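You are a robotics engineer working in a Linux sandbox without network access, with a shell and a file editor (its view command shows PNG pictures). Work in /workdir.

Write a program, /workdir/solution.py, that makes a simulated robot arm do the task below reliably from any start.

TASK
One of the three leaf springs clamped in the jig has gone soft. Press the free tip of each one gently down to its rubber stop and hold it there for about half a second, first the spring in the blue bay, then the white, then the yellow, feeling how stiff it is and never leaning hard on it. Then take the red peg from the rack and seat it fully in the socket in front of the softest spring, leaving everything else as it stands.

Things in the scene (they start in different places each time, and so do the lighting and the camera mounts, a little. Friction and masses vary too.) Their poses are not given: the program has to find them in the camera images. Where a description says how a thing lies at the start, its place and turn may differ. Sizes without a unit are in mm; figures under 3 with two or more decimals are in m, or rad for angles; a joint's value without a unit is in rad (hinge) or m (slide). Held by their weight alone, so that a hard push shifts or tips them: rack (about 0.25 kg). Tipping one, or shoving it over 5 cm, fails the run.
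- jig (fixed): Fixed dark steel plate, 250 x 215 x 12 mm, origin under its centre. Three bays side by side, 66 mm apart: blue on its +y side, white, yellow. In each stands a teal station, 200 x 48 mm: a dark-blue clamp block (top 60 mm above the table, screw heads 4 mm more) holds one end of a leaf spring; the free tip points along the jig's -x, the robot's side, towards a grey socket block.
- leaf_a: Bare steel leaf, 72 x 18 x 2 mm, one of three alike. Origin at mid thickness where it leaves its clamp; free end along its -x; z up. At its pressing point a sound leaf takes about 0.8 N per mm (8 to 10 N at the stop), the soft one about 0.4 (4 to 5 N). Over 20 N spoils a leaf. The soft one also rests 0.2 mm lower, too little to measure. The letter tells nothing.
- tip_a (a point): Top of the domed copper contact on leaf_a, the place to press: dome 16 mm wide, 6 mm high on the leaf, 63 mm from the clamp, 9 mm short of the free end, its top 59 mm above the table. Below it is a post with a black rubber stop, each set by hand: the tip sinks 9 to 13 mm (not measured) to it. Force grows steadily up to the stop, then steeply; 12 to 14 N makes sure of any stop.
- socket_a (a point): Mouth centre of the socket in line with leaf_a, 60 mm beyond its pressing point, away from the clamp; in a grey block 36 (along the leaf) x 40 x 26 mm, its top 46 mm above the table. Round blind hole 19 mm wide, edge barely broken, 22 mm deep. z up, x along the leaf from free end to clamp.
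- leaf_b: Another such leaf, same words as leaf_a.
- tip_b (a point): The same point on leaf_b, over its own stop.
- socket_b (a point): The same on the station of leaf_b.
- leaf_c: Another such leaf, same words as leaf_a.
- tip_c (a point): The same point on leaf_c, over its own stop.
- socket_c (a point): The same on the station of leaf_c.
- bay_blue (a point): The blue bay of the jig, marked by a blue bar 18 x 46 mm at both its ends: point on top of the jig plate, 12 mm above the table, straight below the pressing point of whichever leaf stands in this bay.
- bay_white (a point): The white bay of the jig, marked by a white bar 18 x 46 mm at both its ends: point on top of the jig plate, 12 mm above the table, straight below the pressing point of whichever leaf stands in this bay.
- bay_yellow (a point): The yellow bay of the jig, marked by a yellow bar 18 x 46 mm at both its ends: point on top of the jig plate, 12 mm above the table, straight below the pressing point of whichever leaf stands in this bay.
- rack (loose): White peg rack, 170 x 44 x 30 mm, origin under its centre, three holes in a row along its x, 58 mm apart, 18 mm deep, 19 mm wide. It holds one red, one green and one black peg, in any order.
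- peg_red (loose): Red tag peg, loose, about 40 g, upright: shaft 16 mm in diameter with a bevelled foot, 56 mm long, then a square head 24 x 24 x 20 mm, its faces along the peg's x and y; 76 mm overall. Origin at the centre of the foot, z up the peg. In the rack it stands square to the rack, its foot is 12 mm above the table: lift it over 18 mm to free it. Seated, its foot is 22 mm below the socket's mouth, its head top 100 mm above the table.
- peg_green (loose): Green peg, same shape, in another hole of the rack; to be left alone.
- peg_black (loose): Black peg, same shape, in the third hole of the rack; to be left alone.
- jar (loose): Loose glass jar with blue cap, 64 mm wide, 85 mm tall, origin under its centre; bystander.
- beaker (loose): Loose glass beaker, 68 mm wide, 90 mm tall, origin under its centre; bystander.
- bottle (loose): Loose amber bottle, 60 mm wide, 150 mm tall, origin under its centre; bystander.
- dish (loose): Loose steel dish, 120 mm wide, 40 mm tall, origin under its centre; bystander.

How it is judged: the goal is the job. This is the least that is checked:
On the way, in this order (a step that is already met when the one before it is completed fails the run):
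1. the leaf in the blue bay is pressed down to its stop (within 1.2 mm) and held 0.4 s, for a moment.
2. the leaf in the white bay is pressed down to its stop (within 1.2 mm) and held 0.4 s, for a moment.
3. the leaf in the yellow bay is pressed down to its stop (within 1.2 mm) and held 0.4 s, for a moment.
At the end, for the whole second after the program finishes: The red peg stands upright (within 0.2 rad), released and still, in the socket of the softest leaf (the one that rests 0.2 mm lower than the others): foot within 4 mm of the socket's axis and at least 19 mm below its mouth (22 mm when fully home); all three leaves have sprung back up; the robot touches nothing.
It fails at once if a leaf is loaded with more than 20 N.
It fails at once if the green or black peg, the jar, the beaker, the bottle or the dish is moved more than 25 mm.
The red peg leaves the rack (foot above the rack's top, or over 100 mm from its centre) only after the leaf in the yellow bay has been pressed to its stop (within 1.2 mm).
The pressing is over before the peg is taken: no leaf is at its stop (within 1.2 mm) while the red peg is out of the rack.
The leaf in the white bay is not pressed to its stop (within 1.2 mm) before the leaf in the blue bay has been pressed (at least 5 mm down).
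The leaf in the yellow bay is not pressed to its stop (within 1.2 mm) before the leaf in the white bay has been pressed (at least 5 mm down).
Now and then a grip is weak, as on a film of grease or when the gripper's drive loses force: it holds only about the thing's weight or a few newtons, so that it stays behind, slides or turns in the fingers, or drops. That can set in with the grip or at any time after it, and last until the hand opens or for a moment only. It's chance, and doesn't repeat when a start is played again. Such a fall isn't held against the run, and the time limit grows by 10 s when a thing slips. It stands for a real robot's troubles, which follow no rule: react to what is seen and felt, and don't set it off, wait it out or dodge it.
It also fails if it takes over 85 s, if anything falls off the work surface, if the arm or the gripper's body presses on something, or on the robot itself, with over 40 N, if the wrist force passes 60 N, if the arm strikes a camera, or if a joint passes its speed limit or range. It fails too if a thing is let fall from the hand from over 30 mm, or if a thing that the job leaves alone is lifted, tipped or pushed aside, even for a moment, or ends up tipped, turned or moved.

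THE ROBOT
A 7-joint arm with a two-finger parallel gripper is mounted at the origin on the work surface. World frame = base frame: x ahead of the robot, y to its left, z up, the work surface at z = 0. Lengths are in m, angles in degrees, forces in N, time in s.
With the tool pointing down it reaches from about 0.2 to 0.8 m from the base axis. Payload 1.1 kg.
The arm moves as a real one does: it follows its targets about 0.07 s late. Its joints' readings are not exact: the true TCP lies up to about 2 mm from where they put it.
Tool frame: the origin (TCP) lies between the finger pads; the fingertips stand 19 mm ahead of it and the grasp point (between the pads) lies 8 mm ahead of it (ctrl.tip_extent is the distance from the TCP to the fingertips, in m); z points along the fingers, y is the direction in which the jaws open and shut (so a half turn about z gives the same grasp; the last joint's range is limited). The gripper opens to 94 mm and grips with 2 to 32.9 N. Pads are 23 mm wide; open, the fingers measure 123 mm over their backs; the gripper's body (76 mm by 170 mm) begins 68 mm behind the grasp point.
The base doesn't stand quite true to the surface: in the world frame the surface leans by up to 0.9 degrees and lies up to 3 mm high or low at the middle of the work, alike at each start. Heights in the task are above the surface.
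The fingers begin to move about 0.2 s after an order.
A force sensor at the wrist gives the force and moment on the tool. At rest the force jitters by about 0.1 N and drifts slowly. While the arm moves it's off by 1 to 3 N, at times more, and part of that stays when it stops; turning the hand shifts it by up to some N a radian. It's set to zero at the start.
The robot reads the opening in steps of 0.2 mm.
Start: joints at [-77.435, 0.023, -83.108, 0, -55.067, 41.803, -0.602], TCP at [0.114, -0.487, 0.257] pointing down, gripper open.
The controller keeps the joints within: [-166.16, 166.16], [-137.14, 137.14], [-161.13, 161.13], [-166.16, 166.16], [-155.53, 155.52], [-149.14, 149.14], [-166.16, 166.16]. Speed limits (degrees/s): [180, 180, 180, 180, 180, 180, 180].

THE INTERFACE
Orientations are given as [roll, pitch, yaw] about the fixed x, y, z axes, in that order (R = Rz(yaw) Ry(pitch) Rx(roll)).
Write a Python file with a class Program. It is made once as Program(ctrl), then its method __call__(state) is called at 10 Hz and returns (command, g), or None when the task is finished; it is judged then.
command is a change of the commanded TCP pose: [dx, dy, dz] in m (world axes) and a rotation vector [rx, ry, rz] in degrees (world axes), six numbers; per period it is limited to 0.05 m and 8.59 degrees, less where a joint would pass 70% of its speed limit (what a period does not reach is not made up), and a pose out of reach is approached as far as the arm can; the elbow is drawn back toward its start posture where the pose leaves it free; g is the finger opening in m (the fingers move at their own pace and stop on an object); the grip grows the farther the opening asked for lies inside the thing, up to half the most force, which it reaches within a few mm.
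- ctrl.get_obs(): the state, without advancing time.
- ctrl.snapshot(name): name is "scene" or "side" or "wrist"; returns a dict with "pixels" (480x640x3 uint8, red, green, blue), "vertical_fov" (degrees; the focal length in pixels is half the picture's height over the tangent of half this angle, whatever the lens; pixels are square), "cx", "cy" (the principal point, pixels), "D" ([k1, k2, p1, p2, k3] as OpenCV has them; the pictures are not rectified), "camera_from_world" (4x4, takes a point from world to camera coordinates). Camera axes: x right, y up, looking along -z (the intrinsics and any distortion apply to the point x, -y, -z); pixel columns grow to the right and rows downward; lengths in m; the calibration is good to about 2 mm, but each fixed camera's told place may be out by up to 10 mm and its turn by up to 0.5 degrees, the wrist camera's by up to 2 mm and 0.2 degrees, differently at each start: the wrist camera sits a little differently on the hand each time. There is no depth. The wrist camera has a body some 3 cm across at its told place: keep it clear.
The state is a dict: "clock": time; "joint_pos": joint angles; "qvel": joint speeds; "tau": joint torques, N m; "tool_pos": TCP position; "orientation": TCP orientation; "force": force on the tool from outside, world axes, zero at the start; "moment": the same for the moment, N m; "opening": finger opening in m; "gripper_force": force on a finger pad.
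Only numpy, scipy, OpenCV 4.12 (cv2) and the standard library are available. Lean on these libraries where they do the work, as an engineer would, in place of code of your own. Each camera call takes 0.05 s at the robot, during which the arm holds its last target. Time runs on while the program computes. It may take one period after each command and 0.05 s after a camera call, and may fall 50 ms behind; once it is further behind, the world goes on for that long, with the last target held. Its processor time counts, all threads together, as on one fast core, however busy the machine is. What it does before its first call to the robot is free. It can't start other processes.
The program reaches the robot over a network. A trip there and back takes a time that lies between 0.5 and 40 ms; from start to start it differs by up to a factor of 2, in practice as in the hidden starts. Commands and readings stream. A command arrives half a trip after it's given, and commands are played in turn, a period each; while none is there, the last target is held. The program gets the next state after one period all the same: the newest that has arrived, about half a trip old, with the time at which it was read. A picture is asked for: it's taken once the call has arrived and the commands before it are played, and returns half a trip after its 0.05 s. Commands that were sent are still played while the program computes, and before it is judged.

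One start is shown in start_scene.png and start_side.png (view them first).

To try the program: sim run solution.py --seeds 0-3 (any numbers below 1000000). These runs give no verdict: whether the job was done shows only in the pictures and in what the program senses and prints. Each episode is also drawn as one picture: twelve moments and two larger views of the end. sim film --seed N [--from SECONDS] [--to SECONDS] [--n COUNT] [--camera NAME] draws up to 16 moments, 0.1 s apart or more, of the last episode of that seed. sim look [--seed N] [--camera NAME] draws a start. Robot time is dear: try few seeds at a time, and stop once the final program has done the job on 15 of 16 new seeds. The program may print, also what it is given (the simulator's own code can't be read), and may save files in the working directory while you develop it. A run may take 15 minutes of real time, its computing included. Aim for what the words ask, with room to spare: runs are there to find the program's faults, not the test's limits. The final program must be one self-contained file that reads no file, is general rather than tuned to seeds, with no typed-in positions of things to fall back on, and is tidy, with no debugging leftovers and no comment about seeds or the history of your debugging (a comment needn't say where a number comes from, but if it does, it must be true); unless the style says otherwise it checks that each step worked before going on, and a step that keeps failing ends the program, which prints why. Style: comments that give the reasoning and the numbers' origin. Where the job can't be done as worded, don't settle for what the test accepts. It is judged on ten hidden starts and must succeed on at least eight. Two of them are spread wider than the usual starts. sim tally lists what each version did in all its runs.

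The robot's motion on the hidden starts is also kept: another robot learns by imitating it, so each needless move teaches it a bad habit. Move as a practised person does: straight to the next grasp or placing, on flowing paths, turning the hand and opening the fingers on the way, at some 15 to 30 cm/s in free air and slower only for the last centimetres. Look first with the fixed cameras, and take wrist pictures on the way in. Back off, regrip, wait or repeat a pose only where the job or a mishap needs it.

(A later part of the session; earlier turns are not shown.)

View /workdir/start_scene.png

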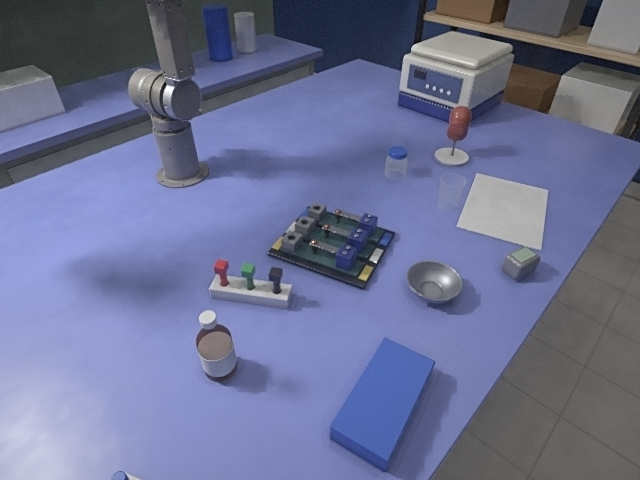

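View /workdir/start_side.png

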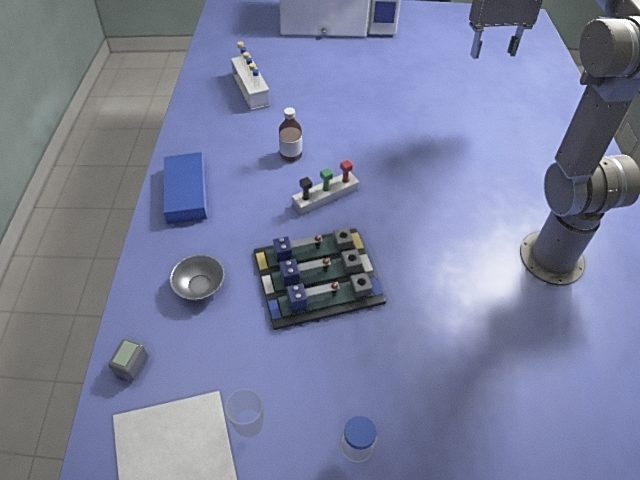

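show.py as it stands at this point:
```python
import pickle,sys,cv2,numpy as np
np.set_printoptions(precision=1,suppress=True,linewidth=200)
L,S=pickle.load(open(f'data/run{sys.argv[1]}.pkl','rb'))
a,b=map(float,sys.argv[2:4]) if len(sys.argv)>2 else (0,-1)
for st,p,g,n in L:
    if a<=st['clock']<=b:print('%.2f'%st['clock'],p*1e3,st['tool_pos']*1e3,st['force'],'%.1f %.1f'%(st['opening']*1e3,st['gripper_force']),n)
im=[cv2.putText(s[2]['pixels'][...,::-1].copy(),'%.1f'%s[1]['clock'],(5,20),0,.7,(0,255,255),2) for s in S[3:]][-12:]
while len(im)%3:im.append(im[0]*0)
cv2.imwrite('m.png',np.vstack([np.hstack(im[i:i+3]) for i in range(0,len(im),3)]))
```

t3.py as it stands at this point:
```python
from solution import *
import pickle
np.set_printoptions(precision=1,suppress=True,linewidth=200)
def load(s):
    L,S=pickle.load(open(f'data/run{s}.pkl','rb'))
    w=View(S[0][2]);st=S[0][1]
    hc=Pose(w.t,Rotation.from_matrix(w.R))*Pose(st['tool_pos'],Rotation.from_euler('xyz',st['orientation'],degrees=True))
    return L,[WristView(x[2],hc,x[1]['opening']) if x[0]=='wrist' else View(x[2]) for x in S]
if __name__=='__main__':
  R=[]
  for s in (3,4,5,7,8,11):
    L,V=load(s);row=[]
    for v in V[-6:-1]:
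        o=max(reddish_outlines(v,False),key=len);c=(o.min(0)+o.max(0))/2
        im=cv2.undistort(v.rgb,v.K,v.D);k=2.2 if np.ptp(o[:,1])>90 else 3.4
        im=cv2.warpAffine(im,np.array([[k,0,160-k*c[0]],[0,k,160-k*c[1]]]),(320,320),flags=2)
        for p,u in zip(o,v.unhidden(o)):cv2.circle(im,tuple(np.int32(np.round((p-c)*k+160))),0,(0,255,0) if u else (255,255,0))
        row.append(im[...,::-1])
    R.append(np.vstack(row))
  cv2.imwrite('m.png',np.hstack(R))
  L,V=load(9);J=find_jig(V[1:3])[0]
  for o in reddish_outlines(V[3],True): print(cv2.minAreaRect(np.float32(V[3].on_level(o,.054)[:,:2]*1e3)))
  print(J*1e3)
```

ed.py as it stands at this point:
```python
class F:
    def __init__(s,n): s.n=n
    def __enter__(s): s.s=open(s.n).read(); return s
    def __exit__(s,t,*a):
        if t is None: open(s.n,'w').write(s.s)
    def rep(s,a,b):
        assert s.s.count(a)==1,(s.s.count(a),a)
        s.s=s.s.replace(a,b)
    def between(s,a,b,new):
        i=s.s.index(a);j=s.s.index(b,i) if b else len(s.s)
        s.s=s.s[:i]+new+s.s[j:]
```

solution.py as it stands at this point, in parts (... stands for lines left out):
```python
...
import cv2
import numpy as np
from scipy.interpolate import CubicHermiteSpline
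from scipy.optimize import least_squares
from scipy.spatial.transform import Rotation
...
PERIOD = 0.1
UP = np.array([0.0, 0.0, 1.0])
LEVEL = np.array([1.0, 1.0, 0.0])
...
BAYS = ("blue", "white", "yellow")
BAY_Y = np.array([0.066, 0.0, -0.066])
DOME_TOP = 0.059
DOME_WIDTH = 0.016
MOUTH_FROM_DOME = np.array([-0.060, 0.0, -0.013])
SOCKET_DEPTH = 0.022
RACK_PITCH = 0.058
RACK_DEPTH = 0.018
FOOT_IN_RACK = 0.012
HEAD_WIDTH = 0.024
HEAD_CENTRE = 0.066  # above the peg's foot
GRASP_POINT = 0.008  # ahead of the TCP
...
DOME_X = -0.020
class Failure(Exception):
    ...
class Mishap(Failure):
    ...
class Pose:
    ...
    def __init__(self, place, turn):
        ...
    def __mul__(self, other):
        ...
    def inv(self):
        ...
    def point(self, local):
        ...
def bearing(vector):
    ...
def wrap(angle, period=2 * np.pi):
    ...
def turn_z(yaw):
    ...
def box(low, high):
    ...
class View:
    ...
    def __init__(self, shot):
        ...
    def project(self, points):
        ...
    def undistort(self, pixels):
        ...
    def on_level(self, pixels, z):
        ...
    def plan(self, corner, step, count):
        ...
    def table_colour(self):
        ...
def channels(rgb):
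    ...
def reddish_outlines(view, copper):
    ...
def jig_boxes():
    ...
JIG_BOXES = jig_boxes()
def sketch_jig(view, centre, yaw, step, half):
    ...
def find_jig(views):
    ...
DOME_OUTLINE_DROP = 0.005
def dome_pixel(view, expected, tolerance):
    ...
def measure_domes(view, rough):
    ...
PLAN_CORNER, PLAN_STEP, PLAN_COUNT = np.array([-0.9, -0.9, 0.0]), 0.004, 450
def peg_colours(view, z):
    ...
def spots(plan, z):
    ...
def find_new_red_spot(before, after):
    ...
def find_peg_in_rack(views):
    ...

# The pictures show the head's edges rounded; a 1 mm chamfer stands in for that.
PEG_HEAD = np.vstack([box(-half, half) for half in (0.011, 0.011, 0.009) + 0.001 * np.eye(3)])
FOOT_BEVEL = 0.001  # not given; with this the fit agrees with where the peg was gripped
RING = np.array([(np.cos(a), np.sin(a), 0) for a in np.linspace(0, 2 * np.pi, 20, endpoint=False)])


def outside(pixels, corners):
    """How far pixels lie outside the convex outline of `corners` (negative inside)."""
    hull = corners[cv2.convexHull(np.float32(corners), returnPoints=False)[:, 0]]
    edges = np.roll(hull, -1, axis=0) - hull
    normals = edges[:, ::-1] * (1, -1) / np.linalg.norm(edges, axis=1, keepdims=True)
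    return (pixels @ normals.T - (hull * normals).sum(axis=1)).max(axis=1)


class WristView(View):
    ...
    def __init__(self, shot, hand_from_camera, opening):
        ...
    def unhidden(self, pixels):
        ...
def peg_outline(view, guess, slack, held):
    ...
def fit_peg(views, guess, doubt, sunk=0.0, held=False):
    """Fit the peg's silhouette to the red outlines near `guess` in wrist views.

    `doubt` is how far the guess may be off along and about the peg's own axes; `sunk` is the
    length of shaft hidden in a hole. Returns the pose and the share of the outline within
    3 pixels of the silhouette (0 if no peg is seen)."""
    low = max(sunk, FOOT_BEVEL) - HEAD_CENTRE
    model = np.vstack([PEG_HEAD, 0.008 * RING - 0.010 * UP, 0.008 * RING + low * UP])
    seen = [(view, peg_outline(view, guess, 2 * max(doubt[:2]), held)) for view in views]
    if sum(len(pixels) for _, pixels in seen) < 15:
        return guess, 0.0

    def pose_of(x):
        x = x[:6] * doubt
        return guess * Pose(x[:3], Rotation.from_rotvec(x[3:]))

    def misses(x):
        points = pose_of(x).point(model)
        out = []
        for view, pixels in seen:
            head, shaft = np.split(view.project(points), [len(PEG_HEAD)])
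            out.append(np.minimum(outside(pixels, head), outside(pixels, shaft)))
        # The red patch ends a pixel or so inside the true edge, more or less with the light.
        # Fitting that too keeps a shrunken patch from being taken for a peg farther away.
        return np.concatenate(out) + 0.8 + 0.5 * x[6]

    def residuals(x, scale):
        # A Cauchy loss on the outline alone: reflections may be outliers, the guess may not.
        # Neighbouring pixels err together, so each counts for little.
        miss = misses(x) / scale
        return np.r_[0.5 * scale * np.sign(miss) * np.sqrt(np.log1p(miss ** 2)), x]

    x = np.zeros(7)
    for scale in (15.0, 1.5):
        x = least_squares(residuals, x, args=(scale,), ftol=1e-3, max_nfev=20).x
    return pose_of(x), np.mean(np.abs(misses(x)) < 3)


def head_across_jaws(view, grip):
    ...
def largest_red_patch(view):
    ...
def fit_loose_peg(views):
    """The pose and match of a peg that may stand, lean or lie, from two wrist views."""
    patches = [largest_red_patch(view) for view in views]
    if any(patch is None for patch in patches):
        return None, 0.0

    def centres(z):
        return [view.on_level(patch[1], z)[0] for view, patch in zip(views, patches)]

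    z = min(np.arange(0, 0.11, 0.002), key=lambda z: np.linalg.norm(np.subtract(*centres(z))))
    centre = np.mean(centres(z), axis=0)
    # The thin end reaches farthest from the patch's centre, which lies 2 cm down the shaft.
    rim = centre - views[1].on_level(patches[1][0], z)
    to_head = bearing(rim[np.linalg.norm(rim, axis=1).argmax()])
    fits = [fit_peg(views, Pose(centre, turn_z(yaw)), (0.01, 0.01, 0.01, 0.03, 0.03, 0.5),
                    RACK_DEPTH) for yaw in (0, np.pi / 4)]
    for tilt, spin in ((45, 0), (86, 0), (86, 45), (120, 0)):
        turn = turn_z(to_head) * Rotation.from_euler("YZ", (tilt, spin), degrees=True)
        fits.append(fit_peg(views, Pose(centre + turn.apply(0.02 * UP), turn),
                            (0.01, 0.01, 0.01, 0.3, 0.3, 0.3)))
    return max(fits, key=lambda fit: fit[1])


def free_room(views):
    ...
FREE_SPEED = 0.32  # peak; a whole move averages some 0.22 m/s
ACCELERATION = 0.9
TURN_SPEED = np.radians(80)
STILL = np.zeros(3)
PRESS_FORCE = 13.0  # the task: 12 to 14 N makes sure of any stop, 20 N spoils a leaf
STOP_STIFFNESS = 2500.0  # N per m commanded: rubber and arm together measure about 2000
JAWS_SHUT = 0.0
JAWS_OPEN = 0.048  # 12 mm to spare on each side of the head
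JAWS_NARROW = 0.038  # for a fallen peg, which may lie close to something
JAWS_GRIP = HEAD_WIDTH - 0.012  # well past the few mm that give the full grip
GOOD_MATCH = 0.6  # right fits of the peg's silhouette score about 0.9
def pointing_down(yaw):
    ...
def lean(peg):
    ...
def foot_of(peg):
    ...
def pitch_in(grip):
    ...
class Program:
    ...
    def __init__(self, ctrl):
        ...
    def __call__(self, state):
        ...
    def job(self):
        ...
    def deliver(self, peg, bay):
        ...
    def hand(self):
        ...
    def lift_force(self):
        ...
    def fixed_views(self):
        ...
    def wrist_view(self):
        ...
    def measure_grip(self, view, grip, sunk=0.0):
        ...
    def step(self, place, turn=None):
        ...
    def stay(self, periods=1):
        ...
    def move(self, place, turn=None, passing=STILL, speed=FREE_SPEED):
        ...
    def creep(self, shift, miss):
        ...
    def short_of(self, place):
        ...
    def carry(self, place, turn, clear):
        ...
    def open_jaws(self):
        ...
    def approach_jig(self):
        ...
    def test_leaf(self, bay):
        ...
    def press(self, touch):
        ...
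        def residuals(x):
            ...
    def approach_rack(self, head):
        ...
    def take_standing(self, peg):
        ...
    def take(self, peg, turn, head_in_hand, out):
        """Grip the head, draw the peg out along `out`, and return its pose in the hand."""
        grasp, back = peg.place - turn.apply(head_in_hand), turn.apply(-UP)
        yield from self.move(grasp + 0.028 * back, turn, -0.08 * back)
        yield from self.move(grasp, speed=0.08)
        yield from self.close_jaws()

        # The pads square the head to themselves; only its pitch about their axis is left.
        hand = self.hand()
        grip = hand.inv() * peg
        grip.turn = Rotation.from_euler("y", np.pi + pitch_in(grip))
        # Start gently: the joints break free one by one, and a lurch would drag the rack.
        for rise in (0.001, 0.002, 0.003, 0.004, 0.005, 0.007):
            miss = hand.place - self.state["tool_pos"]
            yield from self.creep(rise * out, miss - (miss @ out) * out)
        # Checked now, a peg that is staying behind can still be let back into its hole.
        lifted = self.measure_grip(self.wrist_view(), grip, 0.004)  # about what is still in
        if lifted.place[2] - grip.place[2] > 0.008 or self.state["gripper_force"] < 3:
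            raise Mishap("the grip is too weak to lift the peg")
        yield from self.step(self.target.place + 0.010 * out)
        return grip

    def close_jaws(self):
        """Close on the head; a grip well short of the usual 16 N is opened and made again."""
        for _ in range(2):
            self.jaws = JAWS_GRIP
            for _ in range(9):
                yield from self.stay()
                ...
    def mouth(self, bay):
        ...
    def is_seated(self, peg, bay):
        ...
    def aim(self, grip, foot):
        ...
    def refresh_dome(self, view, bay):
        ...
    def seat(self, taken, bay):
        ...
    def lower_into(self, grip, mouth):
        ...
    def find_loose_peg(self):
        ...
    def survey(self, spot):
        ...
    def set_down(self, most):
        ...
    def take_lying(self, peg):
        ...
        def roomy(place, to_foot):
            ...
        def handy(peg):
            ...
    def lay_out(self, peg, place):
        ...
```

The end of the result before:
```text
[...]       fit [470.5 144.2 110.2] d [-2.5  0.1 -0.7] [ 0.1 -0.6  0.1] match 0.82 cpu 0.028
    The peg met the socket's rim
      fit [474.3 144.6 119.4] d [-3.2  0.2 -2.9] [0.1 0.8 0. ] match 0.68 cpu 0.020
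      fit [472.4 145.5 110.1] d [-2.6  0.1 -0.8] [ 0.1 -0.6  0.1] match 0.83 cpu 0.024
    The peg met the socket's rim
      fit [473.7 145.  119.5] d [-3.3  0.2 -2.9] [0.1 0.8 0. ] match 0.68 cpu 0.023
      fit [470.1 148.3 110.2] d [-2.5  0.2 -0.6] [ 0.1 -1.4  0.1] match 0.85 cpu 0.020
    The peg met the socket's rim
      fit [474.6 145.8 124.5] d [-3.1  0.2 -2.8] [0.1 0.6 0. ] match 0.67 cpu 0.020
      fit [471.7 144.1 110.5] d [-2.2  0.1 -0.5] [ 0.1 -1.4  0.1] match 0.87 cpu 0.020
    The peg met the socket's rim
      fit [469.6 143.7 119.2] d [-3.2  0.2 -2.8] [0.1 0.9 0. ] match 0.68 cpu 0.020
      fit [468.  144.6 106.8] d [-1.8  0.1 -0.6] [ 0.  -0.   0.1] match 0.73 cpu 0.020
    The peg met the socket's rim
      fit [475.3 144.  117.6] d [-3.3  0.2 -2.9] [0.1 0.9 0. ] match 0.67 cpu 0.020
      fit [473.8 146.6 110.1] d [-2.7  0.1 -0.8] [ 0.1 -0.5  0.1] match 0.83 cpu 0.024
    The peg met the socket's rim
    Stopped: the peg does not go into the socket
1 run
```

```bash
cd /workdir; python3 show.py 13 6.6 9; python3 show.py 3 23 26.5| cut -c1-110; python3 -c "
import pickle,cv2,numpy as np
R=[]
for s,T in ((13,(10.1,12,14)),(3,(22.3,24,27)),(14,(20.9,23,26))):
    L,S=pickle.load(open(f'data/run{s}.pkl','rb'));W=[x for x in S if x[0]=='wrist'];print([round(x[1]['clock'],1) for x in W])
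    R.append(np.hstack([[x for x in W if x[1]['clock']>t][0][2]['pixels'][...,::-1] for t in T]))
cv2.imwrite('m.png',np.vstack(R))"; sim film --seed 3 --from 9 --to 32 --n 12 --camera scene
```

View /workdir/m.png

```text
6.66 [ 547.6 -255.9   93.9] [ 547.7 -257.2   89.1] [0.5 0.  0.1] 24.2 16.3 deliver/take_standing/take/creep
6.76 [ 547.6 -256.    97.9] [ 547.4 -257.    89.1] [ 0.6 -0.4  0.1] 25.3 0.0 deliver/take_standing/take/creep
6.86 [ 548.1 -256.2  102.9] [ 544.8 -255.8   88.9] [ 0.2 -0.6 -0.8] 25.5 0.0 deliver/take_standing/take/creep
6.96 [ 548.5 -256.5  109.9] [ 544.5 -255.6   93. ] [-0.5  0.2 -1.4] 25.5 0.0 deliver/take_standing/take/creep
7.06 [ 548.5 -256.5  107.9] [ 546.4 -256.6  101.4] [ 1.6 -1.6  0.3] 25.5 0.0 find_loose_peg/find_loose_peg/set_down
7.22 [ 548.5 -256.5  105.9] [ 548.9 -257.7  110.5] [ 0.6 -0.2  0.2] 25.5 0.0 find_loose_peg/find_loose_peg/set_down
7.32 [ 548.5 -256.5  103.9] [ 548.9 -257.7  110.4] [ 0.5 -0.4 -0.2] 25.5 0.0 find_loose_peg/find_loose_peg/set_down
7.42 [ 548.5 -256.5  100.9] [ 549.6 -258.1  110.5] [ 0.5 -0.5  0.4] 15.8 0.0 find_loose_peg/find_loose_peg/move
7.52 [ 548.5 -256.5  100.9] [ 550.1 -258.3  110. ] [ 0.9 -0.3  0.6] 12.5 0.0 find_loose_peg/find_loose_peg/open_jaws/stay
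7.62 [ 548.5 -256.5  100.9] [ 551.1 -258.1  109.2] [0.8 0.8 8.8] 12.1 4.3 find_loose_peg/find_loose_peg/open_jaws/stay
7.72 [ 548.5 -256.5  100.9] [ 550.8 -258.   108.6] [0.7 0.2 3. ] 23.2 1.2 find_loose_peg/find_loose_peg/open_jaws/stay
7.82 [ 548.5 -256.5  106.8] [ 549.9 -257.6  106.4] [1.2 0.9 2.7] 41.8 1.3 find_loose_peg/find_loose_peg/move
7.92 [ 548.5 -256.5  121.4] [ 549.5 -257.4  105.4] [1.  0.  3.5] 47.3 1.7 find_loose_peg/find_loose_peg/move
8.02 [ 548.5 -256.5  140.4] [ 547.1 -256.3  106. ] [ 1.3 -1.3 -0.6] 47.9 0.1 find_loose_peg/find_loose_peg/move
8.12 [ 548.5 -256.5  159.5] [ 544.3 -254.8  117.2] [-0.7 -0.1 -1.4] 47.9 0.0 find_loose_peg/find_loose_peg/move
8.22 [ 548.5 -256.5  174.1] [ 546.8 -255.9  140.5] [ 0.3 -0.  -0.5] 47.9 0.0 find_loose_peg/find_loose_peg/move
8.32 [ 548.5 -256.5  180. ] [ 549.1 -256.3  163.1] [1.  0.8 1. ] 47.9 0.0 find_loose_peg/find_loose_peg/move
8.42 [ 544.  -256.   180.3] [ 550.  -256.5  177.6] [1.2 0.5 1.2] 47.9 0.0 find_loose_peg/find_loose_peg/survey/survey/move
8.63 [ 532.  -254.5  181.3] [ 548.9 -256.   182.5] [ 1.6 -0.5  0.6] 47.9 0.0 find_loose_peg/find_loose_peg/survey/survey/move
8.73 [ 514.5 -252.3  182.6] [ 544.5 -254.   184. ] [ 2.  -1.1  1.3] 47.9 0.0 find_loose_peg/find_loose_peg/survey/survey/move
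8.83 [ 493.9 -249.7  184.2] [ 531.2 -249.8  184.4] [-0.1  0.  -0.1] 47.9 0.0 find_loose_peg/find_loose_peg/survey/survey/move
8.93 [ 472.1 -247.   185.8] [ 513.  -247.2  186.1] [-1.7  0.8 -0.5] 47.9 0.0 find_loose_peg/find_loose_peg/survey/survey/move
23.01 [ 301.8 -324.5  143.4] [ 309.5 -322.6  168.2] [ 1.4 -0.8 -0.7] 47.9 0.0 deliver/take_lying/move
23.11 [ 300.2 -325.8  128.5] [ 307.8 -323.4  155.6] [-1.3  0.5 -0.6] 47.9 0.0 deliver/take_lying/move
23.21 [ 298.9 -327.   113.8] [ 306.1 -323.9  141.3] [ 0.2 -0.1  0.8] 47.9 0.0 deliver/take_lying/move
23.31 [ 298.  -327.7  100.3] [ 304.5 -324.3  126.3] [ 1.7 -0.2  0. ] 47.9 0.0 deliver/take_lying/move
23.41 [ 297.6 -328.    88.9] [ 303.1 -324.4  111.5] [ 0.5 -0.4 -1. ] 47.9 0.0 deliver/take_lying/move
23.51 [ 298.  -328.4   74.7] [ 301.8 -324.7   98. ] [-1.  -0.1 -1.2] 47.9 0.0 deliver/take_lying/take/move
23.61 [ 299.4 -329.7   57.7] [ 301.6 -326.5   87.5] [ 0.1 -0.  -0.4] 47.9 0.0 deliver/take_lying/take/move
23.71 [ 302.4 -332.7   46.4] [ 303.4 -329.4   76.1] [-0.2 -0.7  0.3] 47.9 0.0 deliver/take_lying/take/move
23.81 [ 306.5 -336.7   40.8] [ 305.5 -330.9   60.4] [ 0.2  1.1 -1.1] 47.9 0.0 deliver/take_lying/take/move
23.91 [ 310.3 -340.4   35.4] [ 307.5 -335.1   49.9] [0.6 0.6 0.5] 47.9 0.0 deliver/take_lying/take/move
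24.01 [ 313.6 -343.5   30.9] [ 308.3 -338.6   40.6] [ 0.3  0.1 -0.5] 47.9 0.0 deliver/take_lying/take/move
24.11 [ 315.8 -345.7   27.8] [ 310.5 -341.1   33.3] [-0.   0.5 -0.6] 47.9 0.0 deliver/take_lying/take/move
24.21 [ 316.6 -346.5   26.6] [ 313.2 -344.    29.3] [ 0.3 -0.1 -0.6] 47.9 0.0 deliver/take_lying/take/move
24.31 [ 316.6 -346.5   26.6] [ 315.1 -345.7   26.9] [-0.2  0.1 -0.9] 47.9 0.0 deliver/take_lying/take/close_ja
24.41 [ 316.6 -346.5   26.6] [ 316.  -346.5   26.7] [-0.2  0.3 -0.4] 47.9 0.0 deliver/take_lying/take/close_ja
24.51 [ 316.6 -346.5   26.6] [ 316.3 -346.8   27.2] [-0.2 -0.1 -0.2] 47.9 0.0 deliver/take_lying/take/close_ja
24.61 [ 316.6 -346.5   26.6] [ 316.5 -346.9   27.4] [-0.1  0.1 -0.3] 35.4 0.0 deliver/take_lying/take/close_ja
24.71 [ 316.6 -346.5   27.6] [ 316.5 -346.9   27.5] [-0.1 -0.1 -0.6] 24.0 16.4 deliver/take_lying/take/creep
24.81 [ 316.6 -346.5   29.6] [ 316.6 -347.    27.6] [-0.2  0.2 -1.1] 24.0 16.4 deliver/take_lying/take/creep
24.91 [ 316.5 -346.6   32.6] [ 317.  -346.7   28.2] [ 0.1  0.1 -0.8] 24.0 16.4 deliver/take_lying/take/creep
25.01 [ 316.4 -346.8   36.6] [ 316.4 -345.6   28.8] [-0.1  0.7 -0.8] 24.0 16.4 deliver/take_lying/take/creep
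25.11 [ 316.3 -347.1   41.6] [ 316.5 -345.8   32.8] [ 0.3  0.7 -1.1] 24.0 16.4 deliver/take_lying/take/creep
25.21 [ 316.2 -347.2   48.6] [ 316.8 -346.5   38.3] [-0.2  0.1 -0.7] 24.0 16.4 deliver/take_lying/take/creep
25.31 [ 316.2 -347.2   58.6] [ 316.7 -346.8   44.4] [-0.2 -0.8 -0.4] 24.0 16.4 deliver/take_lying/take
25.47 [ 316.2 -347.3   72.7] [ 316.2 -347.5   53. ] [ 0.4  0.3 -0.7] 24.0 16.4 deliver/seat/carry/move
25.57 [ 316.6 -346.2   91. ] [ 315.4 -346.9   62.6] [ 0.1  0.7 -0.3] 24.0 16.4 deliver/seat/carry/move
25.67 [ 318.  -342.1  108.1] [ 315.6 -347.3   78.8] [ 0.4 -1.3 -1.1] 24.0 16.4 deliver/seat/carry/move
25.77 [ 321.2 -333.   118.4] [ 316.6 -346.7   98.3] [-0.5  0.2  0. ] 24.0 16.4 deliver/seat/carry/move
25.87 [ 326.  -319.   123.4] [ 318.4 -341.4  114. ] [-0.3 -1.1 -0.2] 24.0 16.4 deliver/seat/carry/move
25.97 [ 332.1 -301.6  128.6] [ 321.7 -330.5  122.2] [ 0.7 -0.9 -2.3] 24.0 16.4 deliver/seat/carry/move
26.07 [ 339.1 -281.4  133.7] [ 326.9 -315.3  126.8] [-0.5  0.4 -2.3] 24.0 16.4 deliver/seat/carry/move
26.17 [ 347.  -258.6  138.8] [ 333.5 -296.7  131.6] [ 1.4  0.1 -0.3] 24.0 16.4 deliver/seat/carry/move
26.27 [ 355.6 -233.8  143.8] [ 341.3 -275.6  138. ] [ 0.3 -0.2 -0.1] 24.0 16.4 deliver/seat/carry/move
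26.37 [ 364.9 -207.1  148.6] [ 350.4 -252.5  145.7] [ 1.  -1.6 -1.7] 24.0 16.4 deliver/seat/carry/move
26.47 [ 374.6 -179.1  153.2] [ 359.1 -227.7  151. ] [ 0.9  0.1 -1.4] 24.0 16.4 deliver/seat/carry/move
[0.0, 3.2, 4.7, 5.1, 7.1, 9.4, 10.2, 12.6, 14.9, 16.1, 16.4, 18.0, 18.3, 19.9, 20.2, 21.8, 22.2, 23.8, 24.2, 25.6, 26.0, 27.6]
[0.0, 3.4, 5.4, 5.8, 7.7, 11.4, 11.9, 15.9, 21.7, 22.4, 25.3, 28.3, 29.9, 30.3, 31.8, 32.2, 33.6, 34.0, 35.6, 36.0, 37.5, 37.9, 39.5, 39.9, 41.5]
[0.0, 3.3, 5.6, 6.0, 8.0, 11.3, 11.8, 14.9, 20.4, 21.0, 24.0, 27.3, 28.8, 29.2, 30.9, 31.3, 32.8, 33.1, 34.5, 34.8, 36.4, 36.8, 39.2, 40.1]
picture: /workdir/pics/part_0_3.png
```

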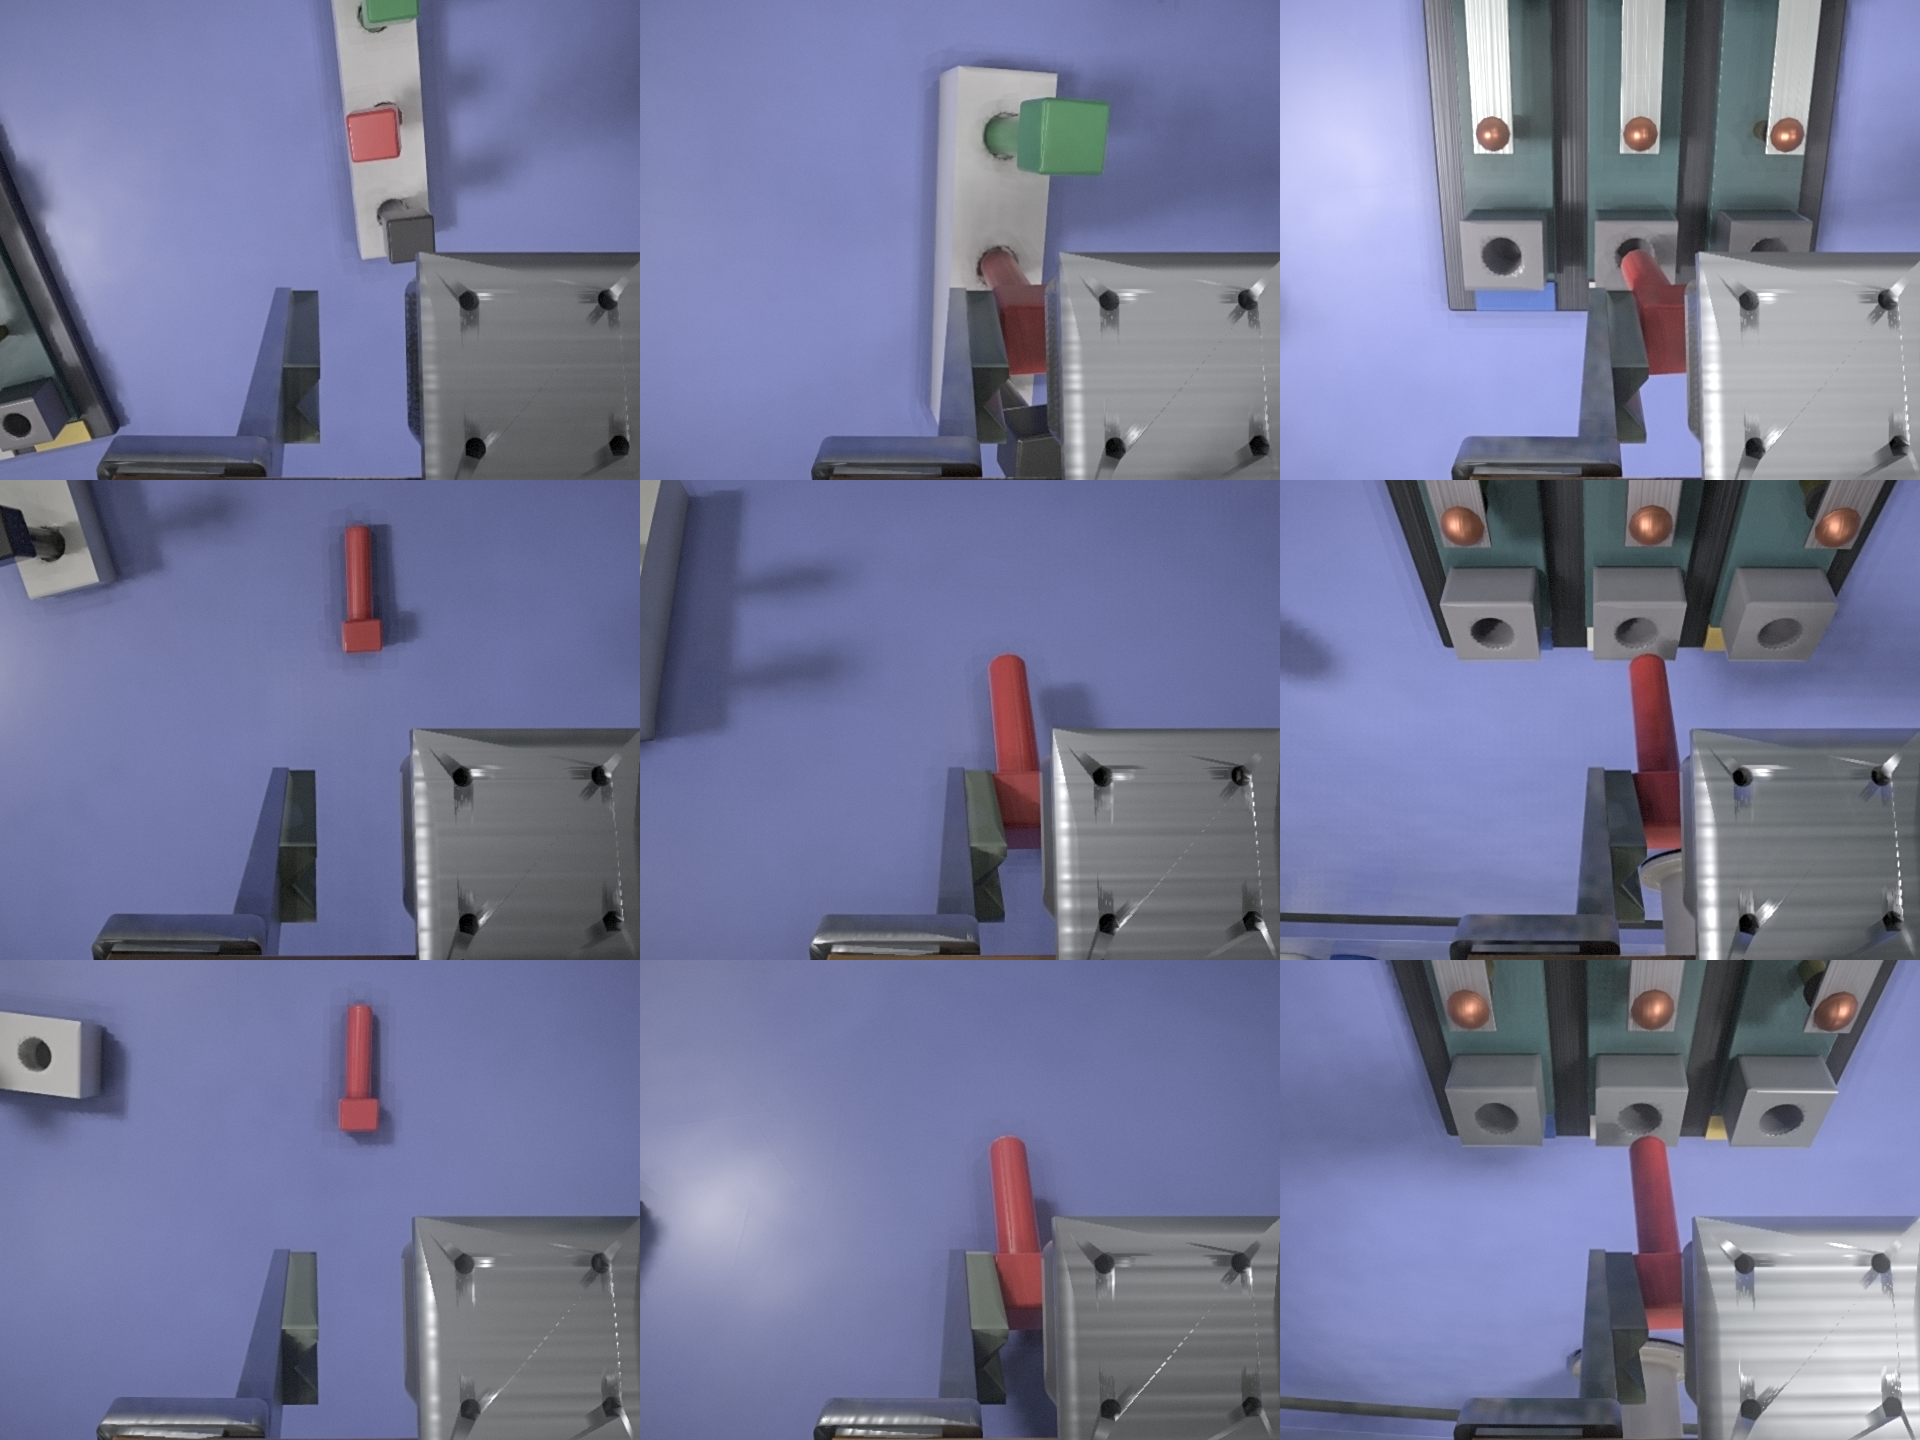

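```bash
cd /workdir; python3 show.py 13 11.5 13.2 | cut -c1-100; cat > t7.py <<'E'
from t3 import *
R=[]
for s in(3,14):
    L,V=load(s);P=Program(None);P.domes,P.jig_yaw=measure_domes(V[3],find_jig(V[1:3])[0]);print(P.domes[1]*1e3)
    W=[v for v in V if isinstance(v,WristView)];row=[]
    px=np.array([dome_pixel(W[11],d,.02) or (np.nan,np.nan) for d in P.domes]);print(px)
    for o in reddish_outlines(W[11],True): print(cv2.minAreaRect(np.float32(W[11].on_level(o,P.domes[1,2]-.005)[:,:2]*1e3)))
    for v in W[12:24:2]:
        im=cv2.resize(cv2.undistort(v.rgb,v.K,v.D)[20:220,330:410,::-1],None,fx=4,fy=4,interpolation=2)
        for p in v.project(np.vstack([P.mouth(1)+.0095*RING,P.domes[1]+.008*RING-.006*UP])):cv2.circle(im,tuple(np.int32((p-[329.5,19.5])*4)),1,(0,255,0))
        row.append(im)
    R.append(np.hstack(row))
cv2.imwrite('m.png',np.vstack(R))
E
python3 t7.py
```

View /workdir/m.png

```text
11.53 [ 547.1 -240.6   89.3] [ 549.1 -236.7   95.8] [-0.1  0.5  0.1] 47.9 0.0 deliver/take_standing/
11.62 [ 547.1 -240.6   89.3] [ 548.1 -238.9   91.6] [ 0.5 -0.3 -0.6] 47.9 0.0 deliver/take_standing/
11.72 [ 547.1 -240.6   89.3] [ 547.6 -240.2   90.2] [ 0.3 -0.2  0. ] 47.9 0.0 deliver/take_standing/
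11.82 [ 547.1 -240.6   89.3] [ 547.4 -240.7   90.3] [ 0.6 -0.3  0.1] 47.9 0.0 deliver/take_standing/
11.93 [ 547.1 -240.6   89.3] [ 547.4 -240.9   90.3] [ 0.7 -0.4  0.1] 36.8 0.0 deliver/take_standing/
12.03 [ 547.1 -240.4   90.3] [ 547.4 -241.    90.3] [ 0.6 -0.  -0.1] 24.9 16.1 deliver/take_standing
12.12 [ 547.1 -239.8   92.2] [ 547.3 -241.    90.2] [ 0.7  0.1 -0.1] 24.7 16.1 deliver/take_standing
12.22 [ 547.1 -239.    95.1] [ 547.3 -241.    90.3] [ 0.7  0.2 -0. ] 24.7 16.1 deliver/take_standing
12.32 [ 547.1 -237.9   98.9] [ 547.2 -241.    90.3] [0.9 0.3 0. ] 24.9 16.1 deliver/take_standing/ta
12.43 [ 547.5 -236.4  103.7] [ 545.  -240.7   90.9] [ 1.2  0.2 -0.5] 24.7 16.0 deliver/take_standing
12.53 [ 548.4 -233.9  110.5] [ 542.8 -240.6   94.8] [ 1.3  0.1 -0.3] 24.7 16.1 deliver/take_standing
12.62 [ 548.4 -231.1  120.1] [ 543.7 -239.9  102.5] [ 0.3 -0.2 -0.1] 24.7 16.0 deliver/take_standing
12.79 [ 548.4 -229.6  132.2] [ 546.9 -236.2  113.6] [ 0.7  0.2 -1. ] 24.7 16.0 deliver/seat/carry/mo
12.89 [ 548.1 -228.8  146.8] [ 546.7 -232.8  123. ] [ 0.8  0.2 -0.7] 24.7 16.0 deliver/seat/carry/mo
12.99 [ 547.1 -225.4  160.3] [ 547.7 -230.5  137. ] [0.8 1.1 0.1] 24.7 16.0 deliver/seat/carry/move
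13.09 [ 544.9 -216.5  169. ] [ 548.  -228.8  152.3] [ 1.2 -1.5  0.7] 24.7 16.0 deliver/seat/carry/mo
13.19 [ 541.4 -201.3  173.5] [ 547.1 -224.2  165.1] [ 0.3 -1.4  1. ] 24.7 16.0 deliver/seat/carry/mo
[532.6 148.2  60.6]
[[180.2  43.6]
 [370.5  43.3]
 [561.3  43.5]]
((535.86328125, 82.4064712524414), (15.327736854553223, 14.957693099975586), 3.674680233001709)
((529.5968627929688, 213.5869903564453), (14.704275131225586, 14.822953224182129), 2.2471656799316406)
((532.7059326171875, 148.2301788330078), (14.98062515258789, 14.779674530029297), 52.51033401489258)
[502.7 141.5  59.9]
[[187.   46.9]
 [373.1  47.5]
 [559.8  47.7]]
((516.4969482421875, 76.88224029541016), (14.60489273071289, 14.55075740814209), 13.269974708557129)
((502.2139587402344, 141.3726043701172), (14.771943092346191, 14.301218032836914), 12.645857810974121)
((488.4236145019531, 205.81597900390625), (14.385026931762695, 14.653754234313965), 11.936882019042969)
```

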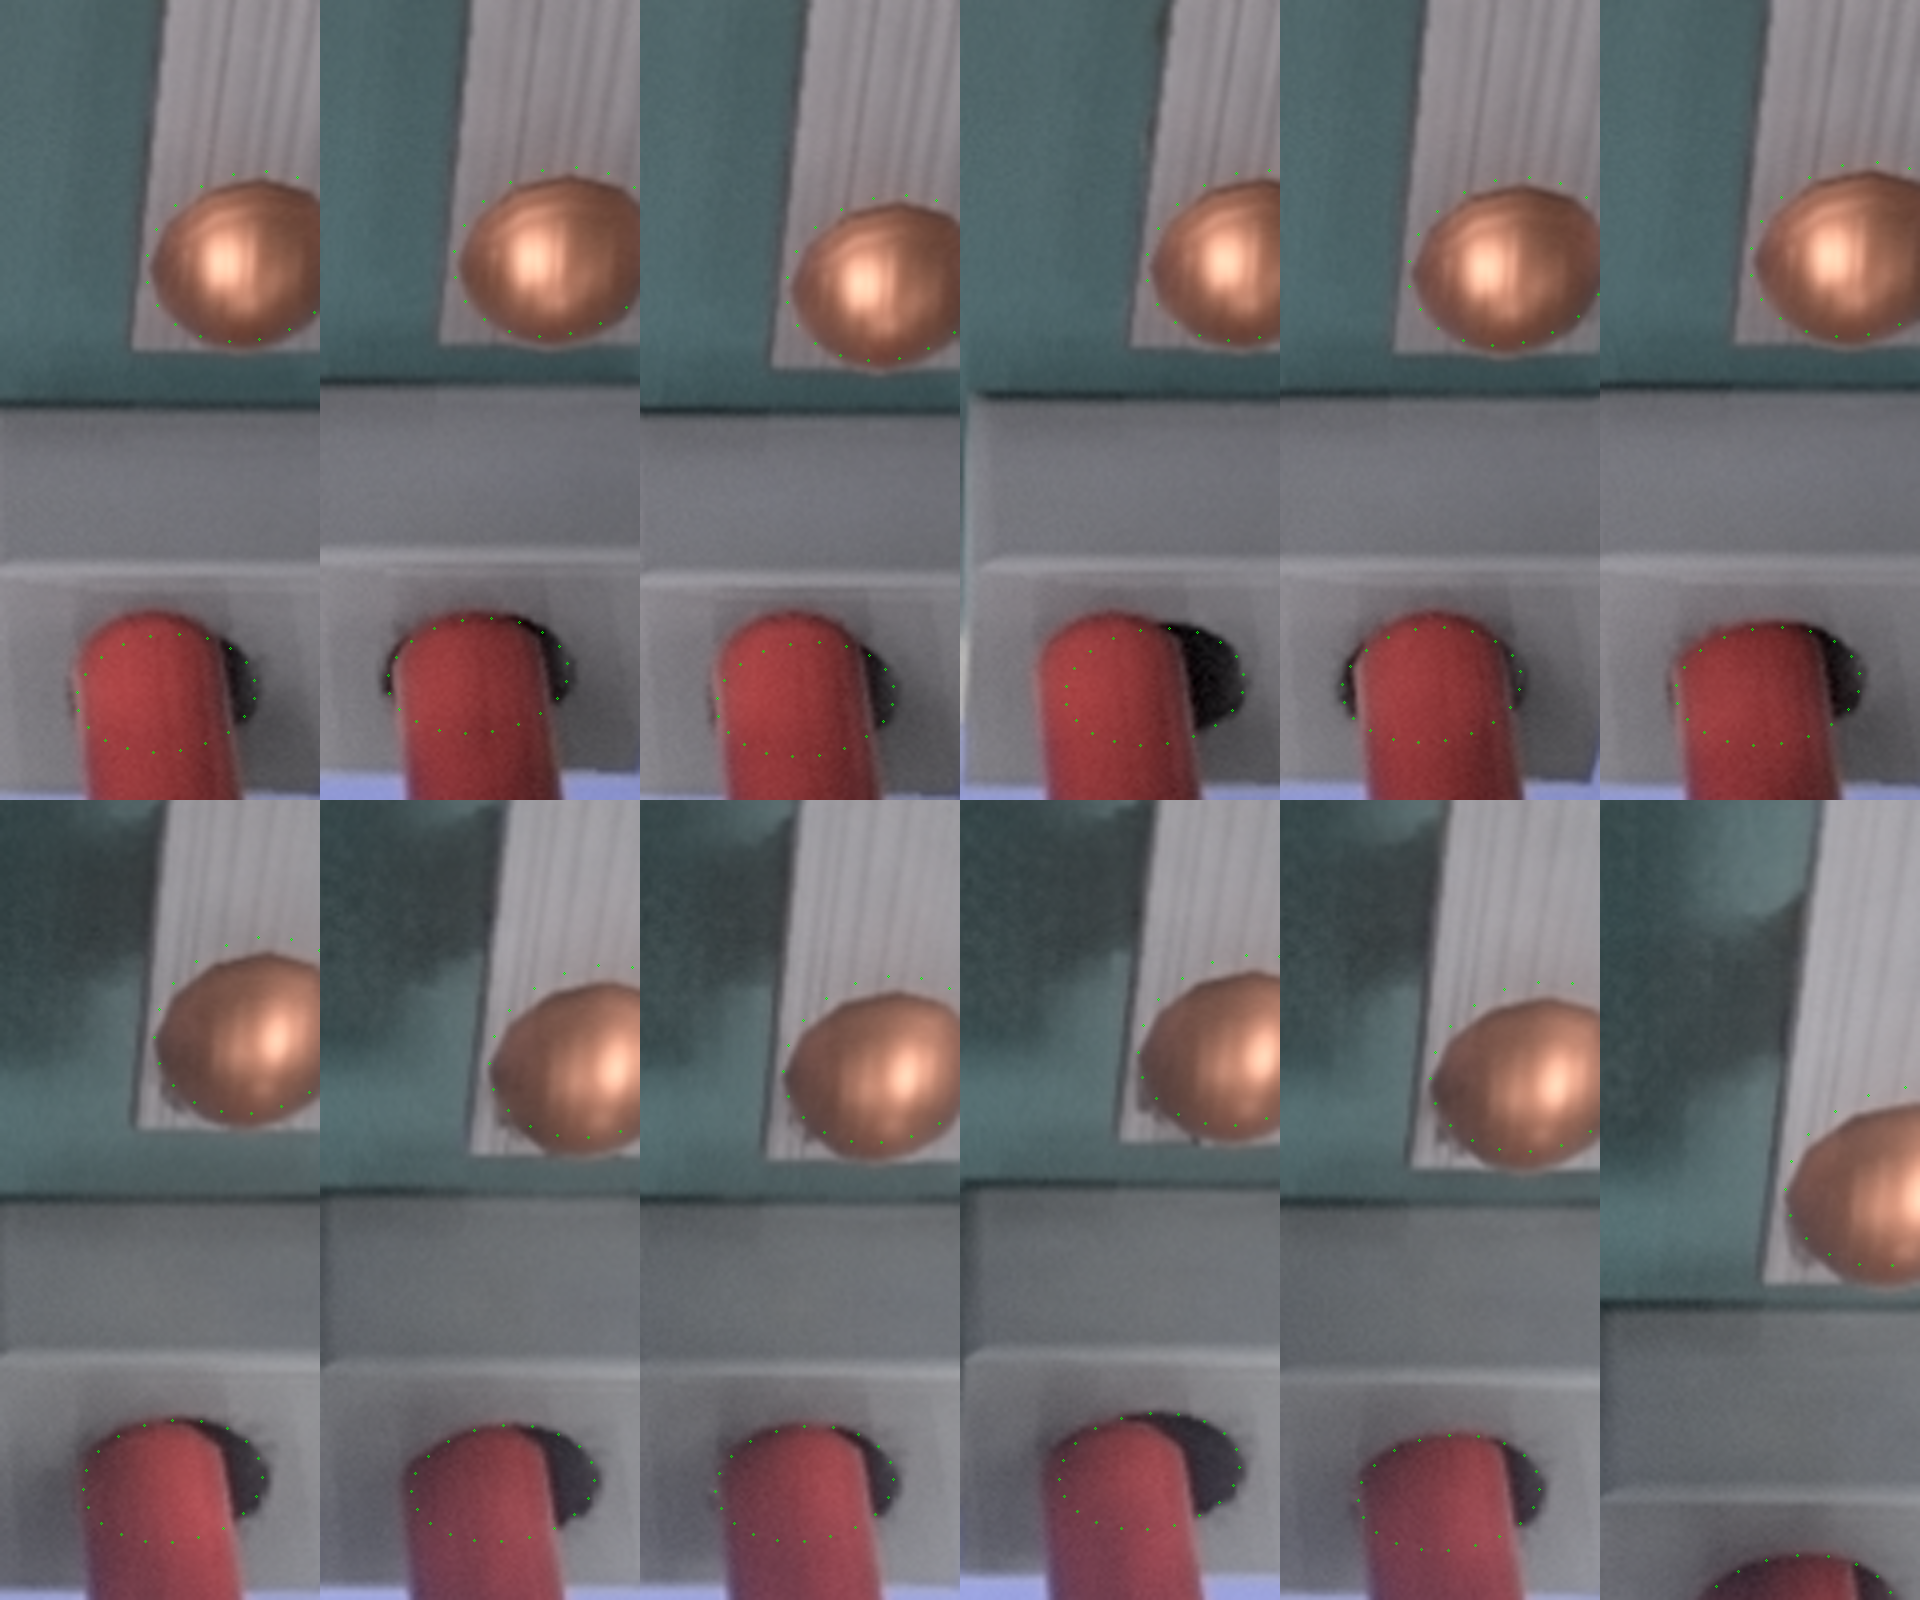

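```bash
cd /workdir; python3 - <<'E'
from ed import F
with F('part_vision.py') as f:
    f.rep("((45, 0), (86, 0), (86, 45), (120, 0)):","((86, 0), (86, 45), (45, 0), (120, 0)):  # flat on the table it is at 86")
    f.rep("    fits = [fit_peg(views, Pose(centre, turn_z(yaw)), (0.01, 0.01, 0.01, 0.03, 0.03, 0.5),","    fits = [fit_peg(views, Pose(centre, turn_z(yaw)), (0.01, 0.01, 0.01, 0.05, 0.05, 0.5),")
    f.rep("0.008 * RING - 0.010 * UP, 0.008 * RING + low * UP","SHAFT_RING - 0.010 * UP, SHAFT_RING + low * UP")
    f.between("RING = np","\n\ndef outside",'''# The 8 mm shaft mirrors its surroundings where it curves away; some 7.7 mm of it looks red.
SHAFT_RING = turn_z(np.linspace(0, 2 * np.pi, 20, endpoint=False)).apply([0.0077, 0, 0])
''')
E
cat part_vision.py part_motion.py > solution.py
cat > t8.py <<'E'
from t3 import *
import solution
hand=lambda st:Pose(st['tool_pos'],Rotation.from_euler('xyz',st['orientation'],degrees=True))
for ch,bev in((.001,.001),(.002,.001),(.002,.002)):
  solution.PEG_HEAD=np.vstack([box(-h,h) for h in np.array((.012,.012,.010))-ch+ch*np.eye(3)]);solution.FOOT_BEVEL=bev
  for s in(3,14):
    L,V=load(s);P=Program(None);P.domes,P.jig_yaw=measure_domes(V[3],find_jig(V[1:3])[0])
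    W=[v for v in V if isinstance(v,WristView)];p,m=fit_loose_peg(W[8:10]);P.refresh_dome(W[11],1)
    g=[l[0] for l in L if 'close_jaws' in l[3]][-1];grip=hand(g).inv()*p;grip.turn=Rotation.from_euler('y',np.pi+pitch_in(grip))
    v=W[11];grip.place[1]=head_across_jaws(v,grip);rel=lambda g:turn_z(-P.jig_yaw).apply(foot_of(W[12].hand*g)-P.mouth(1))*1e3
    out=[]
    for db in((.002,.0001,.005,.001,.1,.01),(.0003,.0001,.005,.001,.1,.01),(.0003,.0001,.005,.03,.1,.01)):
        q,m=fit_peg([v],v.hand*grip,db,held=True);out+=[rel(v.hand.inv()*q),round(m,2)]
    print(ch,bev,s,p.place*1e3,round(np.degrees(lean(p))),'prior',rel(grip),*out)
  L,V=load(13);P=Program(None);P.domes,P.jig_yaw=measure_domes(V[3],find_jig(V[1:3])[0])
  W=[v for v in V if isinstance(v,WristView)];p,m=fit_loose_peg(W[5:7]);P.refresh_dome(W[8],1)
  g=[l[0] for l in L if 'close_jaws' in l[3]][-1];grip=hand(g).inv()*p;grip.turn=Rotation.from_euler('y',np.pi+pitch_in(grip))
  v=W[8];grip.place[1]=head_across_jaws(v,grip);rel=lambda g:turn_z(-P.jig_yaw).apply(foot_of(W[9].hand*g)-P.mouth(1))*1e3
  q,m=fit_peg([v],v.hand*grip,(.0003,.0005,.005,.1,.1,.1),held=True);print('  13',p.place*1e3,np.degrees(lean(p)),rel(grip),rel(v.hand.inv()*q),m)
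E
python3 t8.py
```

```text
0.001 0.001 3 [ 323.  -352.7   12.6] 85 prior [4.5 0.2 0. ] [-0.6  0.5 -3.3] 0.78 [ 0.2  0.5 -2.3] 0.69 [ 4.6  2.7 -1. ] 1.0
0.001 0.001 14 [ 245.8 -411.8   11.8] 84 prior [1.8 0.6 0.2] [-1.5  0.9 -2.6] 1.0 [-1.   0.9 -1.8] 0.92 [ 2.1  2.5 -0.8] 1.0
  13 [ 547.1 -243.1   81.7] 18.383171807759513 [0.1 0.2 0. ] [ 0.6  4.6 -3.9] 1.0
0.002 0.001 3 [ 323.  -352.7   12.9] 85 prior [4.4 0.2 0. ] [-0.2  0.5 -2.9] 0.72 [ 0.6  0.5 -1.8] 0.68 [ 5.2  2.8 -0.5] 1.0
0.002 0.001 14 [ 245.8 -411.8   12. ] 84 prior [1.8 0.6 0.2] [-1.2  0.9 -2.2] 0.96 [-0.7  0.9 -1.3] 0.85 [ 2.6  2.6 -0.3] 1.0
  13 [ 547.1 -242.9   82.8] 17.7140226000366 [-0.9  0.2  1.2] [ 0.9  4.7 -2.9] 1.0
0.002 0.002 3 [ 323.3 -352.9   11.9] 88 prior [ 6.5  0.2 -0.3] [-2.6  0.5 -3.2] 0.79 [ 1.5  0.5 -2. ] 0.66 [ 6.8  3.  -0.4] 1.0
0.002 0.002 14 [ 245.9 -411.9   12.1] 84 prior [2.3 0.6 0.1] [-0.2  0.9 -2. ] 0.83 [ 0.3  0.9 -1.2] 0.75 [4.2 2.8 0.1] 1.0
  13 [ 547.1 -242.5   83.2] 16.51538540796287 [0.4 0.2 1.6] [ 1.3  4.9 -2.8] 1.0
```

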